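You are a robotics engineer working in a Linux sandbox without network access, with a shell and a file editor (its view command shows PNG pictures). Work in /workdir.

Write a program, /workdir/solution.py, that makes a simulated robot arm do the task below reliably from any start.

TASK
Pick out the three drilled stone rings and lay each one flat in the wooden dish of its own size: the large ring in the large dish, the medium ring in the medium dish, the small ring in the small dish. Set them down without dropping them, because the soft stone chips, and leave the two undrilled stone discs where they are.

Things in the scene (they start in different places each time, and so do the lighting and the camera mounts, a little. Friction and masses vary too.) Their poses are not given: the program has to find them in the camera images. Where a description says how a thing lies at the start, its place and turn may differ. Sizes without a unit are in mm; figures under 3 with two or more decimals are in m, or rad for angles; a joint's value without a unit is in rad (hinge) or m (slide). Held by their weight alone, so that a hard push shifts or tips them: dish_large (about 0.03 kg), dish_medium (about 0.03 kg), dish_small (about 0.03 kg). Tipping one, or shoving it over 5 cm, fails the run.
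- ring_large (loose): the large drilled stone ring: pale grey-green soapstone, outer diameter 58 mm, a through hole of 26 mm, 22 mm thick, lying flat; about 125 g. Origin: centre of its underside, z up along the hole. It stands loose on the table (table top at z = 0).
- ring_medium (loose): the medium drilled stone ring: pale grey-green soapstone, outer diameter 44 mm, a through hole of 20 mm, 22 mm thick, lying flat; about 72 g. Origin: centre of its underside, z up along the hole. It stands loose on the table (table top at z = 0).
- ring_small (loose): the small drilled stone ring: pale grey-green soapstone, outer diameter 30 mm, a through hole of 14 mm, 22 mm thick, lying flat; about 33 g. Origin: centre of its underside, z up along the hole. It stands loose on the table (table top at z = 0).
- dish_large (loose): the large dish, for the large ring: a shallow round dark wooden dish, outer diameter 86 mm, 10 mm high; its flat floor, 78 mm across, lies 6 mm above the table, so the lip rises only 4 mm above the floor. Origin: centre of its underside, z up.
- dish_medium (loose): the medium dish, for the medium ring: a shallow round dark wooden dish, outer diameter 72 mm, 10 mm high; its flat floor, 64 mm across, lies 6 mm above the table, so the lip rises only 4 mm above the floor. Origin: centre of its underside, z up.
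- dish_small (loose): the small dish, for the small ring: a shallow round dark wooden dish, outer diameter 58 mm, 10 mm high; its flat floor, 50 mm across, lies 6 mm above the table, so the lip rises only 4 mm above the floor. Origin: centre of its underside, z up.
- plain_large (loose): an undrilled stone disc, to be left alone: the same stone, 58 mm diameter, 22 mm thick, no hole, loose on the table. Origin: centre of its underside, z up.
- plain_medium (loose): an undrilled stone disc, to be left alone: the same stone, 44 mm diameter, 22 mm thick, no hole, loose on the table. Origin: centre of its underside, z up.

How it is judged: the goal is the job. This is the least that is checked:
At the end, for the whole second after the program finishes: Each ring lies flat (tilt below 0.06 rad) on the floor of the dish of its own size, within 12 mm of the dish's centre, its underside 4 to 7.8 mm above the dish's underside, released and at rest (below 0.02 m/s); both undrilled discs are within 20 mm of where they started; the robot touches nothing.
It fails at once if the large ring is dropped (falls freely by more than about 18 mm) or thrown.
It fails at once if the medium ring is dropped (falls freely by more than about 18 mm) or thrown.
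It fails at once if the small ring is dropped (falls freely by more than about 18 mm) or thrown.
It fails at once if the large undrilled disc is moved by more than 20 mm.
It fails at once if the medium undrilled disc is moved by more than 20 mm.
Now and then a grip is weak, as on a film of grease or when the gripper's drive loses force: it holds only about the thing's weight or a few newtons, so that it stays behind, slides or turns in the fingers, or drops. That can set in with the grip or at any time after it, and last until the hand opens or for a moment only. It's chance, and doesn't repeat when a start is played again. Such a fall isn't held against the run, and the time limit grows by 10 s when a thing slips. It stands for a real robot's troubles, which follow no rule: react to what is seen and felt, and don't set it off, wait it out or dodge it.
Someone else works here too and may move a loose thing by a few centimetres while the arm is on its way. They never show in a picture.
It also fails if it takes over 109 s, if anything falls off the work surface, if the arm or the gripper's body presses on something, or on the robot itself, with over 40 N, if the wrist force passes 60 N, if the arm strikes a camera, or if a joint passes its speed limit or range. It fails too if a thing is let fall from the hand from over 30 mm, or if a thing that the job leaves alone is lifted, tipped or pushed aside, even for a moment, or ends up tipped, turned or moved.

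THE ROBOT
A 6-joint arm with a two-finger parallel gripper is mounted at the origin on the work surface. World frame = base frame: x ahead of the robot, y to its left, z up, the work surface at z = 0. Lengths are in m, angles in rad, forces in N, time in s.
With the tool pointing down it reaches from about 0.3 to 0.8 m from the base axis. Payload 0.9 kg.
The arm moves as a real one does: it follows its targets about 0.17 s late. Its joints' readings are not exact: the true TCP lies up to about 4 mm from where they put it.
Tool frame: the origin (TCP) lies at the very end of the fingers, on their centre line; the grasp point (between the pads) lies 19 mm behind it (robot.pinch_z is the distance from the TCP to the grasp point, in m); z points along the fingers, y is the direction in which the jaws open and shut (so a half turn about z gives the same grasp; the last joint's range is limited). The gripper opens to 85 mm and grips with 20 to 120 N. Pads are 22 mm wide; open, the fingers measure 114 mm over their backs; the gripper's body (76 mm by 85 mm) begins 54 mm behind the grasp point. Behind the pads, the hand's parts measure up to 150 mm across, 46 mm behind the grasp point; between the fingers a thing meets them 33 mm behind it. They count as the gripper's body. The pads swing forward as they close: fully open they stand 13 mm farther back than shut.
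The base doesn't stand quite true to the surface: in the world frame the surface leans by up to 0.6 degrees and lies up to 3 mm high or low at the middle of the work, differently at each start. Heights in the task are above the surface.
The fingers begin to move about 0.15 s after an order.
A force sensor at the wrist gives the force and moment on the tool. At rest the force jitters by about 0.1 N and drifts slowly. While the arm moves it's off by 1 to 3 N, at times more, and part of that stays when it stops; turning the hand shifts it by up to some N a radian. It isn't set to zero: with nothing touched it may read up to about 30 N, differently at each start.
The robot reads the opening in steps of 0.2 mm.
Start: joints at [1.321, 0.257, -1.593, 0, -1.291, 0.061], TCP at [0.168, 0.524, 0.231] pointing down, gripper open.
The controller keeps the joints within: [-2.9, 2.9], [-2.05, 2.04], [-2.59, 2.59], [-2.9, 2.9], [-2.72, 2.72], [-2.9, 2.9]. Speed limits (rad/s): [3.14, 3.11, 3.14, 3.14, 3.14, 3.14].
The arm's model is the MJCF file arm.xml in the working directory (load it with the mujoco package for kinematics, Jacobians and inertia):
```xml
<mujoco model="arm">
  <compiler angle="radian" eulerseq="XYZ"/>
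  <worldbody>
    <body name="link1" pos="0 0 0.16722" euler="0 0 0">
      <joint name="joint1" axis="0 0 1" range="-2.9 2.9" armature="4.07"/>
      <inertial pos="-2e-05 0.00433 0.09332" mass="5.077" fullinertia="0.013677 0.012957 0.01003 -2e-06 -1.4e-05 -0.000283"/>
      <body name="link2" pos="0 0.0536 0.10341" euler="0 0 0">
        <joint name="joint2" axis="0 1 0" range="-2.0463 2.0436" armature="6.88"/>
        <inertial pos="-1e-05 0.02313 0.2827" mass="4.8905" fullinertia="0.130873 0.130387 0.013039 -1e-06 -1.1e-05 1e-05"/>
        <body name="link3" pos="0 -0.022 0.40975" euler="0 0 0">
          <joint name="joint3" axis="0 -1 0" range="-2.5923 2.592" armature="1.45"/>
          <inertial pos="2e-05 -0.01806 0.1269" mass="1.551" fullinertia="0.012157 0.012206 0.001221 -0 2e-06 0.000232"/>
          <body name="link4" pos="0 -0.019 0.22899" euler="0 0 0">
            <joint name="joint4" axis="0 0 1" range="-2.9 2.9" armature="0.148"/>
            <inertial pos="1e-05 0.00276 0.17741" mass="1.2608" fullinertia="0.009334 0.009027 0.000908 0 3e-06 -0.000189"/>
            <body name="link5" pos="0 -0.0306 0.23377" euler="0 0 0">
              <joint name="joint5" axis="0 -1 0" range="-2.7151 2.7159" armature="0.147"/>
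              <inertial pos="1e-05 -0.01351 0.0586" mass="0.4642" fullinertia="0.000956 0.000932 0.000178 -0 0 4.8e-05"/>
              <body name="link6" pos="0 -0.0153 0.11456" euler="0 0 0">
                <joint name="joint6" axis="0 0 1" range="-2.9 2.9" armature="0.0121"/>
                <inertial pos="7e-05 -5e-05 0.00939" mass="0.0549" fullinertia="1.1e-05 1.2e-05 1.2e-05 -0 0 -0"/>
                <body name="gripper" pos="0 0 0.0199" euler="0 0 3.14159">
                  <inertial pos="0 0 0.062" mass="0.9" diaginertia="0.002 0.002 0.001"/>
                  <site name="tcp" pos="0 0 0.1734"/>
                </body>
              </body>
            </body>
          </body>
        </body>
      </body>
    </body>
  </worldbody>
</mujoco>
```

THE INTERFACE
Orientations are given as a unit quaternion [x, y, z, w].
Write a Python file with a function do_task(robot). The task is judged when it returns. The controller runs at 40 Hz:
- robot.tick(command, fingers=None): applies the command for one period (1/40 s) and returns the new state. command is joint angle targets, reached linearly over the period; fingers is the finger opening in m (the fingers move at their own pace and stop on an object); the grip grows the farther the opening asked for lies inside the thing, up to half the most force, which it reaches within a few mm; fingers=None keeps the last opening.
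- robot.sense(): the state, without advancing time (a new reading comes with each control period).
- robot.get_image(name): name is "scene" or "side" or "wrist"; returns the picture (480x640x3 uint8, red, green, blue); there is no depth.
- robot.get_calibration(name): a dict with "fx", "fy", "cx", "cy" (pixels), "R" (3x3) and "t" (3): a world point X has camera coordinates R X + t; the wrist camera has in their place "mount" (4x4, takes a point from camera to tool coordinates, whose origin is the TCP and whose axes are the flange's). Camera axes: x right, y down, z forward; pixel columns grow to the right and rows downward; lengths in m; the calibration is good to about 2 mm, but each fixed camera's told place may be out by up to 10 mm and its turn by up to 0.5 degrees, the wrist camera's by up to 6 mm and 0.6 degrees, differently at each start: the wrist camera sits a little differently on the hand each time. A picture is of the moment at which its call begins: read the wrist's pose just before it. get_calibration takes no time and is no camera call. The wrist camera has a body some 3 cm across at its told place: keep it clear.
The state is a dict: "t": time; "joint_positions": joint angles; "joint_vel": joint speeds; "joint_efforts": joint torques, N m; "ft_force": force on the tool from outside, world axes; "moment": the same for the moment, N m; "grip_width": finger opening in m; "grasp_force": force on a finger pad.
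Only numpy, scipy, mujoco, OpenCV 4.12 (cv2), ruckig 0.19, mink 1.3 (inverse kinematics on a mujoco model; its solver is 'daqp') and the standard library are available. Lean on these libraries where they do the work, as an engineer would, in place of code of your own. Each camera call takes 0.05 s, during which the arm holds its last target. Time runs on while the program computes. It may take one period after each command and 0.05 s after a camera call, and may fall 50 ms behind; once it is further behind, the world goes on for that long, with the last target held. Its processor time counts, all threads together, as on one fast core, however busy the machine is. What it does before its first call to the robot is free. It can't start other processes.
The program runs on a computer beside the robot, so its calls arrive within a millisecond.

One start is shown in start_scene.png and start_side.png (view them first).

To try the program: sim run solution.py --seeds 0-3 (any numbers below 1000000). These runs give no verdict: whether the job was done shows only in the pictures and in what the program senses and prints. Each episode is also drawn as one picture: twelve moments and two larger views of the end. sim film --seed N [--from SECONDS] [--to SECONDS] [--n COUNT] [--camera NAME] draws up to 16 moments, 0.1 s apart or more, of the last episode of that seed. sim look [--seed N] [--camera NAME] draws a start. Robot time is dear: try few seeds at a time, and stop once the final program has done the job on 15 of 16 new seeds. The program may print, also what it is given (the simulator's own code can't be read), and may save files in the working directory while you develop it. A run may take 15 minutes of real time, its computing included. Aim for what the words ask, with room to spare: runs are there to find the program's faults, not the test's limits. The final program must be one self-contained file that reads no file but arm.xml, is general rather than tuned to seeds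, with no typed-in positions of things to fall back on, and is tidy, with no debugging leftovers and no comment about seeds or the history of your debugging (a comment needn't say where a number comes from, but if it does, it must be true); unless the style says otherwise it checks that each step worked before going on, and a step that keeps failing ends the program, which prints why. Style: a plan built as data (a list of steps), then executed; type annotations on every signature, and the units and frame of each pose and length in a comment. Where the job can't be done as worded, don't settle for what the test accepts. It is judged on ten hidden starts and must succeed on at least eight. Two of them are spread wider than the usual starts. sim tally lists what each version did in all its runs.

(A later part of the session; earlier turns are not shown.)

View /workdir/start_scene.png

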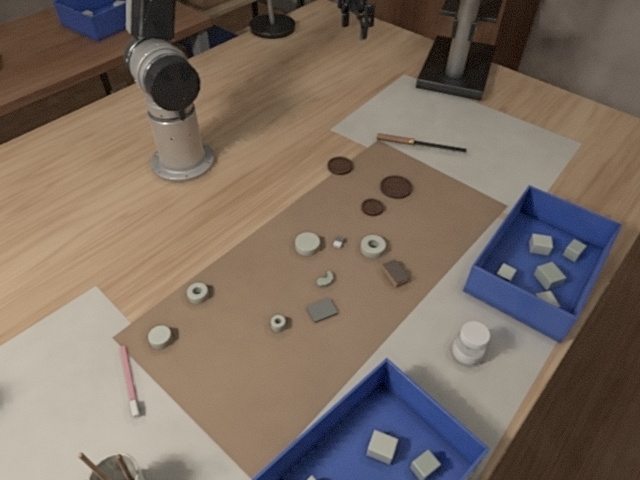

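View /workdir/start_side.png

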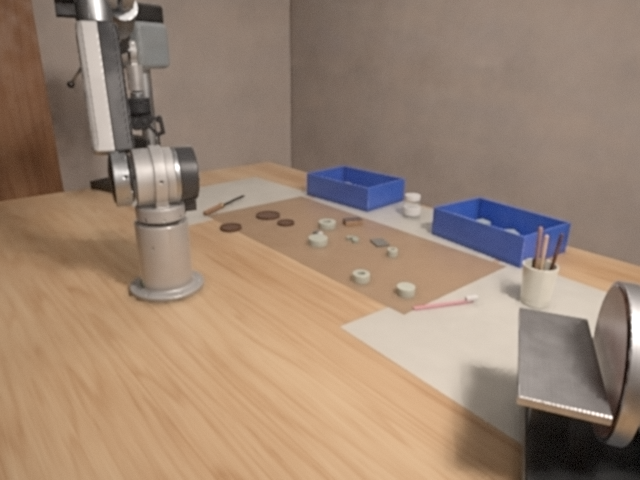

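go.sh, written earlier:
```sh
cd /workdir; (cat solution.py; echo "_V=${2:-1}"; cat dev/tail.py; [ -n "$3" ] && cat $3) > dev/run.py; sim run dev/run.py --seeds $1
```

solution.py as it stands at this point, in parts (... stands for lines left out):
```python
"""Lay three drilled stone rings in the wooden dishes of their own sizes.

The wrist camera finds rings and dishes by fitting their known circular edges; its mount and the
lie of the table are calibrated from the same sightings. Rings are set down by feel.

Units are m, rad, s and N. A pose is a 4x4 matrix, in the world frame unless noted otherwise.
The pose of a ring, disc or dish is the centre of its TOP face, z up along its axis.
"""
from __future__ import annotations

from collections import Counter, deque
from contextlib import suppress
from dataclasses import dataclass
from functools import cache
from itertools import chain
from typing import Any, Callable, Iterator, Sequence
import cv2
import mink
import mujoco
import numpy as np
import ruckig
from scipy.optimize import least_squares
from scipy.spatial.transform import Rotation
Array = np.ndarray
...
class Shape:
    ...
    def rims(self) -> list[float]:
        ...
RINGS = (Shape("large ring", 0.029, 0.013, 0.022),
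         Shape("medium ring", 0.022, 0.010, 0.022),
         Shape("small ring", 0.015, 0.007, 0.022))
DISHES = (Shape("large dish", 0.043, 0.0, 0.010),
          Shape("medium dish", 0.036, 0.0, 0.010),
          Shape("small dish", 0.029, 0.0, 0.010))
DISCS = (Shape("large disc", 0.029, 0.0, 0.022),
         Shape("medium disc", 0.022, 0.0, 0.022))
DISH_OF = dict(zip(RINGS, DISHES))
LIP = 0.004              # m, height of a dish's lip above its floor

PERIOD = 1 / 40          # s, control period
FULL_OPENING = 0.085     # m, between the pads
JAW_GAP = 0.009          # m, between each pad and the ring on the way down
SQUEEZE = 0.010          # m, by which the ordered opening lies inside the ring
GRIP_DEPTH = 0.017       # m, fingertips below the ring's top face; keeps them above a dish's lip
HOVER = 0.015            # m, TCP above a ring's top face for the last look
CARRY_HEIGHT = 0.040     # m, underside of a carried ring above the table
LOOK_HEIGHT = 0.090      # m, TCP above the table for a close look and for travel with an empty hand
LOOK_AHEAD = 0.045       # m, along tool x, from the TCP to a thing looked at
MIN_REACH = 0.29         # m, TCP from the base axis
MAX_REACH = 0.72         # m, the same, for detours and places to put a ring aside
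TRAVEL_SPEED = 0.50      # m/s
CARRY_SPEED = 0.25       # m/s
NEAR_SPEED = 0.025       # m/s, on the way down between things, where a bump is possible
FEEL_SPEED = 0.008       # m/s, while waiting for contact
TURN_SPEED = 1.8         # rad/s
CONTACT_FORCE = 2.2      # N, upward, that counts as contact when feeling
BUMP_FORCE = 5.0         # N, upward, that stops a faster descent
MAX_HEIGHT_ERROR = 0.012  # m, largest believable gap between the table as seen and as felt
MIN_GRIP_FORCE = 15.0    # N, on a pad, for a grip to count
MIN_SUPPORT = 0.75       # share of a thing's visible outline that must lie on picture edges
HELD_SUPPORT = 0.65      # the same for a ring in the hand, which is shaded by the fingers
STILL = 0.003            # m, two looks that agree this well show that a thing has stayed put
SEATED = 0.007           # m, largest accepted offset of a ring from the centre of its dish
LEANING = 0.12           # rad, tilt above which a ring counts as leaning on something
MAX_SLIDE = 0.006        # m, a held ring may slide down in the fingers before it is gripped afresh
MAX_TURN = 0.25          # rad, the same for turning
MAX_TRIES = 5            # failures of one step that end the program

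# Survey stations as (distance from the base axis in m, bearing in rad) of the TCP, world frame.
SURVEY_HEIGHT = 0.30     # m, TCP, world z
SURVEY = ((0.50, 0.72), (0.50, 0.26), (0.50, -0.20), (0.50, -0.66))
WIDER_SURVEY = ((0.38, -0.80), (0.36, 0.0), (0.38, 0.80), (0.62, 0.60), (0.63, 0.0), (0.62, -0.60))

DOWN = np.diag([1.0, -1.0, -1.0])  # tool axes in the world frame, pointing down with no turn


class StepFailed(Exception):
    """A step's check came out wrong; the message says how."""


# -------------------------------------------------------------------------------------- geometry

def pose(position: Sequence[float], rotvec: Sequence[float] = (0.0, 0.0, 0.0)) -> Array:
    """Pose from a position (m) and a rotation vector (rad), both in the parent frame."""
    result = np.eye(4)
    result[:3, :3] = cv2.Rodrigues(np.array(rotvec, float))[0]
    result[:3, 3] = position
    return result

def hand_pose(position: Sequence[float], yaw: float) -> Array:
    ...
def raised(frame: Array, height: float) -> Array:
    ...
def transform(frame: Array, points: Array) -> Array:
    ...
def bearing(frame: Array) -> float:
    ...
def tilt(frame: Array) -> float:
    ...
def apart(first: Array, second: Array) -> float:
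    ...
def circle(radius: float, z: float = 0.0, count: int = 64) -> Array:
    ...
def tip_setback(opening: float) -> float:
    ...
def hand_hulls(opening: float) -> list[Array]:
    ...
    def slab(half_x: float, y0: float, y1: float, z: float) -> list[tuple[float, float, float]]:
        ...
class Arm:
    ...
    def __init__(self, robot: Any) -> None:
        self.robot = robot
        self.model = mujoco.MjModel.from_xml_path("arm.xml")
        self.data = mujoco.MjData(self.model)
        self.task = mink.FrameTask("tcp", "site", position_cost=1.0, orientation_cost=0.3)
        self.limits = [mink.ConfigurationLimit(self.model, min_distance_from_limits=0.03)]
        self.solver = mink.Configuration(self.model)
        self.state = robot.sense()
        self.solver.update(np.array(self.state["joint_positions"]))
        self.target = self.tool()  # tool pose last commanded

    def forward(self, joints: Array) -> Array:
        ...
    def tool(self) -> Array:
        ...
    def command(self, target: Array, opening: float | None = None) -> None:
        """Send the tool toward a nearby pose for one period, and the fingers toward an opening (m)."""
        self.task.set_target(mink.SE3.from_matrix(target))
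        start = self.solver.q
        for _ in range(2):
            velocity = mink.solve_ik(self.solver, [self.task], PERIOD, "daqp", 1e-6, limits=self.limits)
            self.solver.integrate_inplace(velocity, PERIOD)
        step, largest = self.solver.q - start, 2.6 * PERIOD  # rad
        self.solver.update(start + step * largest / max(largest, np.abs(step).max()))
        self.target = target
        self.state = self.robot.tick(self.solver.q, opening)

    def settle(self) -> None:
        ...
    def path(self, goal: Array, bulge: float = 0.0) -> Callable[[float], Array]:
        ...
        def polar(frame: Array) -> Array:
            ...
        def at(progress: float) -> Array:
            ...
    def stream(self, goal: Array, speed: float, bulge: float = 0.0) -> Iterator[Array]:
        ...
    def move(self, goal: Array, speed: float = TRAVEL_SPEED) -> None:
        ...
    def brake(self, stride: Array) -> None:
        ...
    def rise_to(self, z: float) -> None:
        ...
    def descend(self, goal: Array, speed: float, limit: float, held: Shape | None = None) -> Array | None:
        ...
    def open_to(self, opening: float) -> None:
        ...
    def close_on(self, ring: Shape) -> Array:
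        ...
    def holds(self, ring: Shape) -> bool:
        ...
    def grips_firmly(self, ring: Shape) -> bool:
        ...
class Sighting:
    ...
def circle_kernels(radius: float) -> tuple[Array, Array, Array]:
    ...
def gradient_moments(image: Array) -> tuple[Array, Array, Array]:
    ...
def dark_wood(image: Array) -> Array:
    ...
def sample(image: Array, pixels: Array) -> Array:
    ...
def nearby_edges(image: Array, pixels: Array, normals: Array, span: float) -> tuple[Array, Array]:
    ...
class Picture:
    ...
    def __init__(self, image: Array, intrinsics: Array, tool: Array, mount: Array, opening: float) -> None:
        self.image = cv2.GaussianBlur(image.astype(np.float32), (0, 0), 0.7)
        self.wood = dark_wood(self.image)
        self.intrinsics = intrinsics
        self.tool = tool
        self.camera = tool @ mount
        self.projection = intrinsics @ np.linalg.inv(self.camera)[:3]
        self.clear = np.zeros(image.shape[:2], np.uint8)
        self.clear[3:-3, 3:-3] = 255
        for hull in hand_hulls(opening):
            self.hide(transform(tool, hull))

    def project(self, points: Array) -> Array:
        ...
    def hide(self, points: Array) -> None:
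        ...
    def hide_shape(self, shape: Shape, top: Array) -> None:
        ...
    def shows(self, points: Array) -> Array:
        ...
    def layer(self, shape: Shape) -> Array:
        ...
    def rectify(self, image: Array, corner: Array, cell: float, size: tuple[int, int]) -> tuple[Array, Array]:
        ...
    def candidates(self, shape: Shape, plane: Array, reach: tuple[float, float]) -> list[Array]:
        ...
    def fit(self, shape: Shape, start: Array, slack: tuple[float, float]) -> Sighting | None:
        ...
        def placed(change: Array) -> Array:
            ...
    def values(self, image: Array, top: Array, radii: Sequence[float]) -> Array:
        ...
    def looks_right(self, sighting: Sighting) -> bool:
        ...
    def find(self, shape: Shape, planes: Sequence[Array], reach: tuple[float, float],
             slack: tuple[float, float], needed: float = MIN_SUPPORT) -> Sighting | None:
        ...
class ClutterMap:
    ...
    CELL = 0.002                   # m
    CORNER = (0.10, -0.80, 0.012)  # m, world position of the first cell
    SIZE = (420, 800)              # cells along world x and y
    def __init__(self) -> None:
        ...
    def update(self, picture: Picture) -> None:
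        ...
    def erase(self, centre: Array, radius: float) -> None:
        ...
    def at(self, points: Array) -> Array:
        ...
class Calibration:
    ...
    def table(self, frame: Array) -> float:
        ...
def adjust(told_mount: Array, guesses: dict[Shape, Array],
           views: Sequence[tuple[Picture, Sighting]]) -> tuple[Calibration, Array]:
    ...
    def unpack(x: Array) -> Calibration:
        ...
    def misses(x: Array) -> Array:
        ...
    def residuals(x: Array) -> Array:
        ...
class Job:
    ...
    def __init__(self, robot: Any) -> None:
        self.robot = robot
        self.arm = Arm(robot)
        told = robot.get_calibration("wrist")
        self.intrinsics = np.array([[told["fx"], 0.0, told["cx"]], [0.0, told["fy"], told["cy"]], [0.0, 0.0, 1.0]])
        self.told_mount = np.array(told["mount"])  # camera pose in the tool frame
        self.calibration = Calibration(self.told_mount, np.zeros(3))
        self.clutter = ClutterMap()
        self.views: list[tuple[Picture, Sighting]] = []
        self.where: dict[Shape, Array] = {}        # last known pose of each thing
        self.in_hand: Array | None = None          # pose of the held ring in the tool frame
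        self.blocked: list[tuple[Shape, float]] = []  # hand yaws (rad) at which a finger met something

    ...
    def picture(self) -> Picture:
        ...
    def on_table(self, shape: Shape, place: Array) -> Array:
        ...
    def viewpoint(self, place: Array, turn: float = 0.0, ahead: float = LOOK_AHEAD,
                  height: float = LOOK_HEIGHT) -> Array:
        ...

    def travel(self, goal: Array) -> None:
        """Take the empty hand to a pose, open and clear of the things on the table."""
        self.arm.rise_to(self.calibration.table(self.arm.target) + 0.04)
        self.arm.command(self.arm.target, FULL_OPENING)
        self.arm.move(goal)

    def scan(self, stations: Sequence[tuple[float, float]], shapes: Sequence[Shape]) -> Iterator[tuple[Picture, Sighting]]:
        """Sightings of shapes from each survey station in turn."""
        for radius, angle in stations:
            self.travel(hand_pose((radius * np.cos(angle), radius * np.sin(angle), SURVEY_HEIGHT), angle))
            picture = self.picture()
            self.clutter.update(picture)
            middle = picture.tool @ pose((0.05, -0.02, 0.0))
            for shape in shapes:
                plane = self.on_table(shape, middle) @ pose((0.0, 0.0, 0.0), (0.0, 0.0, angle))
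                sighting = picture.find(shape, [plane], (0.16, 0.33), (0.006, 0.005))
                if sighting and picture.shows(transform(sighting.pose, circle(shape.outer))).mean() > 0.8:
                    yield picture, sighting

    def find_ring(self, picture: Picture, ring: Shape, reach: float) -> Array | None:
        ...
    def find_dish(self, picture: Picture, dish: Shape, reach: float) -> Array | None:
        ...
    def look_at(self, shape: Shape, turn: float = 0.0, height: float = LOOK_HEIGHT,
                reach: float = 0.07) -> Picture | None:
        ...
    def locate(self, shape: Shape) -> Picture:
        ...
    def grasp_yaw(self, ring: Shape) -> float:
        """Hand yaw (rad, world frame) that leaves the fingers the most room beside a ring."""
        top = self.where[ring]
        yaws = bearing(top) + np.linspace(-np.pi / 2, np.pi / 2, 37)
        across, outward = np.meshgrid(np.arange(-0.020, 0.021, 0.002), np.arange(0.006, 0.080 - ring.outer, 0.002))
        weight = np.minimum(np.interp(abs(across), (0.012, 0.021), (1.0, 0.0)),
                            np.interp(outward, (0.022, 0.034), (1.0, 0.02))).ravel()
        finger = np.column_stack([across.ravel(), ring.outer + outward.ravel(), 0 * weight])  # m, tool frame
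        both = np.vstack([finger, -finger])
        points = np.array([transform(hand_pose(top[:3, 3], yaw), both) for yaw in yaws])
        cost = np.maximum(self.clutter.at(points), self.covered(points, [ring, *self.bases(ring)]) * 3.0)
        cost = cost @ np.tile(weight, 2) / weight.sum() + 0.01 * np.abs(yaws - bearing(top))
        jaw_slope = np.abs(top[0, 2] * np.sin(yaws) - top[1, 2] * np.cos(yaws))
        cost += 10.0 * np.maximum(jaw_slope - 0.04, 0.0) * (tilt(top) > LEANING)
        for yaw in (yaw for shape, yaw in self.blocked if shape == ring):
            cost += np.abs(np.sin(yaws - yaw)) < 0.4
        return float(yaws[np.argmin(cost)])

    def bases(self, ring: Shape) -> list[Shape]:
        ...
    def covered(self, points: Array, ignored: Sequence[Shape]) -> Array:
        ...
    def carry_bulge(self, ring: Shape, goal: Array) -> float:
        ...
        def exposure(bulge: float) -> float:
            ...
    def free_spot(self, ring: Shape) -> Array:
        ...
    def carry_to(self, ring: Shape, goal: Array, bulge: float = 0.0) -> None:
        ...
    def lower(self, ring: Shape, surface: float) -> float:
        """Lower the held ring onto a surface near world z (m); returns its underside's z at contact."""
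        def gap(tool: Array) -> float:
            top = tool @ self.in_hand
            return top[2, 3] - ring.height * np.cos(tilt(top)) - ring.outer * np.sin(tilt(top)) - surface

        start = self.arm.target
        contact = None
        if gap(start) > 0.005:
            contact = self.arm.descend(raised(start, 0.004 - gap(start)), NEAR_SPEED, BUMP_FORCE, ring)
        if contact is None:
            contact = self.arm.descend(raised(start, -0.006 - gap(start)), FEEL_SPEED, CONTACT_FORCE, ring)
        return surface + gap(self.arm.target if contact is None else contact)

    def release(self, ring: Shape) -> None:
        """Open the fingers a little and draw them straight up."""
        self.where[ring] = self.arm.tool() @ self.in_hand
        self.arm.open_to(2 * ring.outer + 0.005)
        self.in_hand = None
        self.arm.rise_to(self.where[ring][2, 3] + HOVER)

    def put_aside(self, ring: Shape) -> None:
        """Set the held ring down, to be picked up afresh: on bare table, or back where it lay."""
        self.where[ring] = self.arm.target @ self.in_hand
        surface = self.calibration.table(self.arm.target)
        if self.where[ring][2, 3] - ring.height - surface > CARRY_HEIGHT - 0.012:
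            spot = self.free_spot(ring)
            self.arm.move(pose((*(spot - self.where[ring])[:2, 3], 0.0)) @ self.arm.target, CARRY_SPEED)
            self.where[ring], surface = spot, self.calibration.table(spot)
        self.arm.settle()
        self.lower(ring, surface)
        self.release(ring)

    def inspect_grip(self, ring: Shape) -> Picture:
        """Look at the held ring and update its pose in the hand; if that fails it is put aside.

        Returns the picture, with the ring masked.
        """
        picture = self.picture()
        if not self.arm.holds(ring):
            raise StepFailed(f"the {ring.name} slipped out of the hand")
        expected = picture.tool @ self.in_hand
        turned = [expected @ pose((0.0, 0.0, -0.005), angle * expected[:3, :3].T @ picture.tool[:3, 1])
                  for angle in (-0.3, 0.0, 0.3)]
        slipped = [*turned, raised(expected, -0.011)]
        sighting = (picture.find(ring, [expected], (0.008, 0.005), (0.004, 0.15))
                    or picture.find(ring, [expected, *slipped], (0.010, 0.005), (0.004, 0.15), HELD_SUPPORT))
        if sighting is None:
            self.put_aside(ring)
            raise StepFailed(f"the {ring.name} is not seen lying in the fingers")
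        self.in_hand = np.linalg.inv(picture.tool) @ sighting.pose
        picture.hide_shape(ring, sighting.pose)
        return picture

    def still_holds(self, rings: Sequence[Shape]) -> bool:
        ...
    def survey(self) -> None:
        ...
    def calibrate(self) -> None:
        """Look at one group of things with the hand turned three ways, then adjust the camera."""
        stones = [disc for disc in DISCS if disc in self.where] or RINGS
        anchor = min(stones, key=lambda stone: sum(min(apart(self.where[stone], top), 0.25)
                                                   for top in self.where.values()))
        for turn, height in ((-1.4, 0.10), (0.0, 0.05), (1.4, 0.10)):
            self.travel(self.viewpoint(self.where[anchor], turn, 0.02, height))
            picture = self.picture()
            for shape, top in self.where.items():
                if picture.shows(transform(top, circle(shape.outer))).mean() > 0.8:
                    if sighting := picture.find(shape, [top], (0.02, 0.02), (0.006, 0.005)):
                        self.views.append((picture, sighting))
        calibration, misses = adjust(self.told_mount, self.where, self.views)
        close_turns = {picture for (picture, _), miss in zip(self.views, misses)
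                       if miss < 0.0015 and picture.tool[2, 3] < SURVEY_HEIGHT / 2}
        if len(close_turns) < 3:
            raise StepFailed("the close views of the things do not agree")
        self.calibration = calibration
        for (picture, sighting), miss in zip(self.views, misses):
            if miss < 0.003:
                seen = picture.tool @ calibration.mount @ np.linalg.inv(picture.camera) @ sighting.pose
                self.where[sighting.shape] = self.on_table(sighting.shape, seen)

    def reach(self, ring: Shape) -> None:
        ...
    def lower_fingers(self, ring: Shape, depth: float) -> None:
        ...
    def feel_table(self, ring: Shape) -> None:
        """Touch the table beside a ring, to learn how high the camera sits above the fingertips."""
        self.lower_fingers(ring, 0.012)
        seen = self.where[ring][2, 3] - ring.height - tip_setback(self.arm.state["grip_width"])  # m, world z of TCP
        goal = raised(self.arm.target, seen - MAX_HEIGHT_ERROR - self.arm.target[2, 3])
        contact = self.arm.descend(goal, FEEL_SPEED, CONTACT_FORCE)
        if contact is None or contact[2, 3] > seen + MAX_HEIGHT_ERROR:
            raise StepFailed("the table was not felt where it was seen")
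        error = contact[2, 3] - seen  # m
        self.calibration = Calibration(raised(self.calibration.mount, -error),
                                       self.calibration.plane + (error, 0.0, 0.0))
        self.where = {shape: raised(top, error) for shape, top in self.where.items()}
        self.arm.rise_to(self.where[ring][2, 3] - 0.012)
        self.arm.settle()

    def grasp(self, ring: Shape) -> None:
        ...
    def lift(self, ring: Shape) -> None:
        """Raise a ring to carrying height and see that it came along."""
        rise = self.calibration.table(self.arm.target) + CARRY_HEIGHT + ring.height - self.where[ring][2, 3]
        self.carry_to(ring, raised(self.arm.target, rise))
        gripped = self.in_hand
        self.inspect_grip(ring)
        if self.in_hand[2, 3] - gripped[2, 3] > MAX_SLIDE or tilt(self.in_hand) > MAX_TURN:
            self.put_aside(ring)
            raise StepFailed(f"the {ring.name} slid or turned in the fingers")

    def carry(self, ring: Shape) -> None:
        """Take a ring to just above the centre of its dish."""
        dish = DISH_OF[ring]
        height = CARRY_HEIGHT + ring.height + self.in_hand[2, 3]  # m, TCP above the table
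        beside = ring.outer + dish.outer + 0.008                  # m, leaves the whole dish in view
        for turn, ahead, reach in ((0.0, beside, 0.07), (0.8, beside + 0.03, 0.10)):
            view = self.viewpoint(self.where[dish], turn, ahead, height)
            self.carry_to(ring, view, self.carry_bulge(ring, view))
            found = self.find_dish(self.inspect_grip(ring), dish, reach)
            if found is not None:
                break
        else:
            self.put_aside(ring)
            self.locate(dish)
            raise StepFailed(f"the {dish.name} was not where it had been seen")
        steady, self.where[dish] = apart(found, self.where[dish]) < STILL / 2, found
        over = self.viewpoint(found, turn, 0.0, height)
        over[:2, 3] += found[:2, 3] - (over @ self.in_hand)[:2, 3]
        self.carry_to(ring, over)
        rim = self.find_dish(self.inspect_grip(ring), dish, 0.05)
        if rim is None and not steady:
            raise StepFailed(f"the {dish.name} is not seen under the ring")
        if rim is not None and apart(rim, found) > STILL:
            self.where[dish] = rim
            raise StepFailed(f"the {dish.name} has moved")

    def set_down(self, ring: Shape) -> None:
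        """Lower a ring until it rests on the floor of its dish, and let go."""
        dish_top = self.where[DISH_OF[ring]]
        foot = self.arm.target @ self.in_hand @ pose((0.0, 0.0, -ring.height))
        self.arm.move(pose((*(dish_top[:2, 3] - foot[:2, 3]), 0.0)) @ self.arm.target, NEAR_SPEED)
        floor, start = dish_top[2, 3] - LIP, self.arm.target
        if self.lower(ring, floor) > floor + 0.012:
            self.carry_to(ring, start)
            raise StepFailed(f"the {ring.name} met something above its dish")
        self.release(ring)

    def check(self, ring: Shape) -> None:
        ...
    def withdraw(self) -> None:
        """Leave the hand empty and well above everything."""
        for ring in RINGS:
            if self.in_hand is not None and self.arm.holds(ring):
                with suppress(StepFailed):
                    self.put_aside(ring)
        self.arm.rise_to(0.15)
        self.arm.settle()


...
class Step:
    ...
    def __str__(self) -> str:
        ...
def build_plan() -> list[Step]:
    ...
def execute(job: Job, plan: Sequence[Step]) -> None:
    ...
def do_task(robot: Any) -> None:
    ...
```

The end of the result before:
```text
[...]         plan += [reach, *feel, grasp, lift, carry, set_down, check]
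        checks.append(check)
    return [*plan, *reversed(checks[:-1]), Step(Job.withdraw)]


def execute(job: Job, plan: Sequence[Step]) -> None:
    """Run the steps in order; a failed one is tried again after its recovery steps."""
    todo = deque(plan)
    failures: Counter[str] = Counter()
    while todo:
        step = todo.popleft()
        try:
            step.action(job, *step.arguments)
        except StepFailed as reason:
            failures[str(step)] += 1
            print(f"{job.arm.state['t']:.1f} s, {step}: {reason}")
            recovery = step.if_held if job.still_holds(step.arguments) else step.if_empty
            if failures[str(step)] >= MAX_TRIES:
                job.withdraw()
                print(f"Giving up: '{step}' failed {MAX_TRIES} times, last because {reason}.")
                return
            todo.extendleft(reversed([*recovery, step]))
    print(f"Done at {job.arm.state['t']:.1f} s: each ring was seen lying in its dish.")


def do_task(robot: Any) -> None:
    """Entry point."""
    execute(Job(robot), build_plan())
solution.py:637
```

```bash
cd /workdir; python - <<'E'
exec(open('dev/ed.py').read())
span("LIP = 0.004","DOWN = np.diag",'''LIP = 0.004  # m, height of a dish's lip above its floor

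# The grip; lengths along the tool's axes.
FULL_OPENING = 0.085   # m, between the pads
JAW_GAP = 0.009        # m, between each pad and the ring on the way down
RELEASE_GAP = 0.0025   # m, the same on letting go; keeps the fingers inside a dish's lip
SQUEEZE = 0.010        # m, by which the ordered opening lies inside the ring
GRIP_DEPTH = 0.017     # m, fingertips below the ring's top face
MIN_GRIP_FORCE = 15.0  # N, on a pad, for a grip to count as firm
MAX_SLIDE = 0.006      # m, a ring may slide down while being lifted before it is gripped afresh
MAX_TURN = 0.25        # rad, the same for turning

# Where the hand goes; heights along world z.
HOVER = 0.015          # m, TCP above a ring's top face for the last look
CARRY_HEIGHT = 0.040   # m, above the table: a carried ring's underside, or the least for an empty hand
LOOK_HEIGHT = 0.090    # m, TCP above the table for a close look
LOOK_AHEAD = 0.045     # m, along tool x, from the TCP to a thing looked at
PARK_HEIGHT = 0.15     # m, TCP at the end
SURVEY_HEIGHT = 0.30   # m, TCP during the survey
MIN_REACH = 0.29       # m, TCP from the base axis
MAX_REACH = 0.72       # m, the same, for detours and places to put a ring aside
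# Survey stations that sweep the arm's reach: TCP's distance from the base axis (m), bearing (rad).
SURVEY = ((0.50, 0.72), (0.50, 0.26), (0.50, -0.20), (0.50, -0.66))
WIDER_SURVEY = ((0.38, -0.80), (0.36, 0.0), (0.38, 0.80), (0.62, 0.60), (0.63, 0.0), (0.62, -0.60))

# Motion and touch.
PERIOD = 1 / 40        # s, control period
TRAVEL_SPEED = 0.50    # m/s
CARRY_SPEED = 0.25     # m/s
NEAR_SPEED = 0.025     # m/s, on the way down between things, where a bump is possible
FEEL_SPEED = 0.008     # m/s, while waiting for contact
TURN_SPEED = 1.8       # rad/s, of the tool
JOINT_SPEED = 2.6      # rad/s, cap on every joint
CONTACT_FORCE = 2.2    # N, upward, that counts as contact when feeling
BUMP_FORCE = 5.0       # N, upward, that stops a faster descent

# Checks.
MIN_SUPPORT = 0.75     # share of a thing's visible outline that must lie on picture edges
HELD_SUPPORT = 0.65    # the same for a ring in the hand, which is shaded by the fingers
HEIGHT_DOUBT = 0.012   # m, largest believable gap along world z between a surface as seen and as felt
STILL = 0.003          # m, horizontal; two looks that agree this well show that a thing has stayed put
SEATED = 0.007         # m, horizontal; largest accepted offset of a ring from the centre of its dish
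LEANING = 0.12         # rad, tilt above which a ring counts as leaning on something
MAX_TRIES = 5          # failures of one step that end the program

''')
s=s.replace("MAX_HEIGHT_ERROR","HEIGHT_DOUBT")
rep("2.6 * PERIOD","JOINT_SPEED * PERIOD")
rep("2 * ring.outer + 0.005)","2 * (ring.outer + RELEASE_GAP))")
rep("self.arm.rise_to(0.15)","self.arm.rise_to(PARK_HEIGHT)")
rep("self.calibration.table(self.arm.target) + 0.04)","self.calibration.table(self.arm.target) + CARRY_HEIGHT)")
rep("> floor + 0.012:","> floor + HEIGHT_DOUBT:")
rep("    def scan(self, stations: Sequence[tuple[float, float]], shapes","    def scan(self, stations: Sequence[tuple[float, float]],\n             shapes")
rep('''"""Sightings of shapes from each survey station in turn."""''','''"""Sightings of shapes from each survey station (m from the base axis, bearing in rad) in turn."""''')
rep("middle = picture.tool @ pose((0.05, -0.02, 0.0))","middle = picture.tool @ pose((0.05, -0.02, 0.0))  # m, tool frame: above the middle of the view")
rep('''Units are m, rad, s and N. A pose is a 4x4 matrix, in the world frame unless noted otherwise.
''','''Units are m, rad, s and N throughout. A pose is a 4x4 matrix. Poses, points and heights are in the
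world frame unless noted otherwise.
''')
rep("        for turn, height in ((-1.4, 0.10), (0.0, 0.05), (1.4, 0.10)):","        for turn, height in ((-1.4, 0.10), (0.0, 0.05), (1.4, 0.10)):  # rad, m above the table")
rep("(0.8, beside + 0.03, 0.10)):","(0.8, beside + 0.03, 0.10)):  # rad, m, m")
rep("for angle in (-0.3, 0.0, 0.3)]","for angle in (-0.3, 0.0, 0.3)]  # rad, about the jaws' axis")
rep("        across, outward = np.meshgrid","        # Ground under a finger (m, tool frame): across the pad, and outward from the ring's side.\n        across, outward = np.meshgrid")
rep('''        def gap(tool: Array) -> float:
''','''        def gap(tool: Array) -> float:
            """Height (m) of the ring's lowest point above the surface, at a tool pose."""
''')
rep("        surface = self.calibration.table(self.arm.target)\n","        surface = self.calibration.table(self.arm.target)  # m, world z\n")
rep("        floor, start = dish_top[2, 3] - LIP, self.arm.target\n","        floor = dish_top[2, 3] - LIP  # m, world z\n        start = self.arm.target\n")
rep('''        rise = self.calibration.table(self.arm.target) + CARRY_HEIGHT + ring.height - self.where[ring][2, 3]
        self.carry_to(ring, raised(self.arm.target, rise))''','''        top_z = self.calibration.table(self.arm.target) + CARRY_HEIGHT + ring.height  # m, world z
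        self.carry_to(ring, raised(self.arm.target, top_z - self.where[ring][2, 3]))''')
rep("        gripped = self.in_hand\n","        gripped = self.in_hand  # tool frame\n")
rep("        steady, self.where[dish] = apart(found, self.where[dish]) < STILL / 2, found\n","        steady = apart(found, self.where[dish]) < STILL / 2\n        self.where[dish] = found\n")
rep('''        self.where: dict[Shape, Array] = {}        # last known pose of each thing
        self.in_hand: Array | None = None          # pose of the held ring in the tool frame
        self.blocked: list[tuple[Shape, float]] = []  # hand yaws (rad) at which''','''        self.where: dict[Shape, Array] = {}           # last known pose of each thing, world frame
        self.in_hand: Array | None = None             # pose of the held ring, tool frame
        self.blocked: list[tuple[Shape, float]] = []  # hand yaws (rad, world frame) at which''')
rep("        self.tool = tool\n        self.camera = tool @ mount\n","        self.tool = tool            # pose, world frame\n        self.camera = tool @ mount  # pose, world frame\n")
rep("# tool pose last commanded","# tool pose last commanded, world frame")
rep('''        anchor = min(stones, key=lambda stone: sum(min(apart(self.where[stone], top), 0.25)
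                                                   for top in self.where.values()))
''','''        remoteness = [sum(min(apart(self.where[stone], top), 0.25) for top in self.where.values())
                      for stone in stones]  # m
        anchor = stones[int(np.argmin(remoteness))]
''')
save()
E
awk 'length>120{print FILENAME":"FNR}' solution.py
cat > dev/inj2.py <<'E'
SURVEY=SURVEY[2:]
_done=set(); _ca=Job.carry; _cmd=Arm.command
def carry(self,ring):
    d=DISH_OF[ring]
    if ring not in _done and ring is not RINGS[0]:
        _done.add(ring); self.arm.cnt=0; self.arm.w=2*ring.outer
    else: self.where[d]=pose((-.035,.03,0))@self.where[d]
    _ca(self,ring)
def command(self,t,o=None):
    if getattr(self,'cnt',None) is not None:
        self.cnt+=1
        if self.cnt==28: o=self.w+.002
        if self.cnt==34: o=self.w-SQUEEZE; self.cnt=None
    _cmd(self,t,o)
Job.carry=carry; Arm.command=command
E
bash dev/go.sh 5 1 dev/inj2.py | cut -c1-200
```

```text
seed 5: ran (87.02 s, 3.17 s of it while the program computed)
  peaks (forces smoothed over 0.04 s; joint_speed as a share of its limit): {'wrist_N': 1.39, 'joint_speed': 0.57}
  printed:
    0.0 survey
    12.2 calibrate
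         pic 7 large dish (array([533. , 302.7,  10.2]), 0.001, 1.0)
         pic 7 large disc (array([419.8, 267.6,  23.2]), 0.0, 1.0)
         pic 8 large disc None
         pic 9 large dish (array([531.5, 311.4,   9. ]), 0.003, 0.95)
         pic 9 large disc (array([416.1, 276.9,  24. ]), 0.0, 1.0)
         mount [-3.6808 -1.0042 -0.1526] plane [-0.0039 -0.0013  0.0036] n 15 miss med/max 0.0002 0.0004
    17.4 s, calibrate: the close views of the things do not agree
    17.4 survey
    29.0 calibrate
         pic 17 large dish (array([532.9, 302.7,  10.1]), 0.001, 1.0)
         pic 17 large disc (array([419.8, 267.6,  23.1]), 0.0, 1.0)
         pic 18 large disc None
         pic 19 large dish (array([531.2, 311.4,   9.3]), 0.003, 0.95)
         pic 19 large disc (array([416.1, 276.8,  23.9]), 0.0, 0.98)
         mount [-3.6847 -1.013  -0.1539] plane [-0.004  -0.001   0.0031] n 15 miss med/max 0.0001 0.0003
    34.2 s, calibrate: the close views of the things do not agree
    34.2 survey
    45.9 calibrate
         pic 27 large dish (array([532.9, 302.7,  10. ]), 0.001, 1.0)
         pic 27 large disc (array([419.8, 267.6,  23.2]), 0.0, 1.0)
         pic 28 large disc None
         pic 29 large dish (array([531.2, 311.3,   9.4]), 0.003, 0.97)
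         pic 29 large disc (array([416.2, 276.8,  23.9]), 0.0, 1.0)
         mount [-3.6105 -1.0284 -0.1521] plane [-0.004  -0.001   0.0034] n 15 miss med/max 0.0002 0.0004
    51.0 s, calibrate: the close views of the things do not agree
    51.0 survey
    62.8 calibrate
         pic 37 large dish (array([532.9, 302.7,  10.2]), 0.001, 1.0)
         pic 37 large disc (array([419.8, 267.6,  23.1]), 0.0, 1.0)
         pic 38 large disc None
         pic 39 large dish (array([531.3, 311.3,   9.3]), 0.003, 0.95)
         pic 39 large disc (array([416.2, 276.8,  24. ]), 0.0, 1.0)
         mount [-3.6074 -1.0571 -0.1536] plane [-0.004  -0.0011  0.0032] n 15 miss med/max 0.0002 0.0003
    67.9 s, calibrate: the close views of the things do not agree
    67.9 survey
    79.5 calibrate
         pic 47 large dish (array([533. , 302.7,  10.1]), 0.001, 1.0)
         pic 47 large disc (array([419.9, 267.6,  23.2]), 0.0, 1.0)
         pic 48 large disc None
         pic 49 large dish (array([531.3, 311.4,   9.2]), 0.003, 0.97)
         pic 49 large disc (array([416.1, 276.9,  23.9]), 0.0, 1.0)
         mount [-3.6547 -1.0576 -0.1535] plane [-0.004  -0.0009  0.0029] n 15 miss med/max 0.0001 0.0003
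    84.7 s, calibrate: the close views of the things do not agree
    84.7 withdraw
    Giving up: 'calibrate' failed 5 times, last because the close views of the things do not agree.
    rec 402823
seed 5 drawn, picture: /workdir/pics/film_16_5.png
1 run
```

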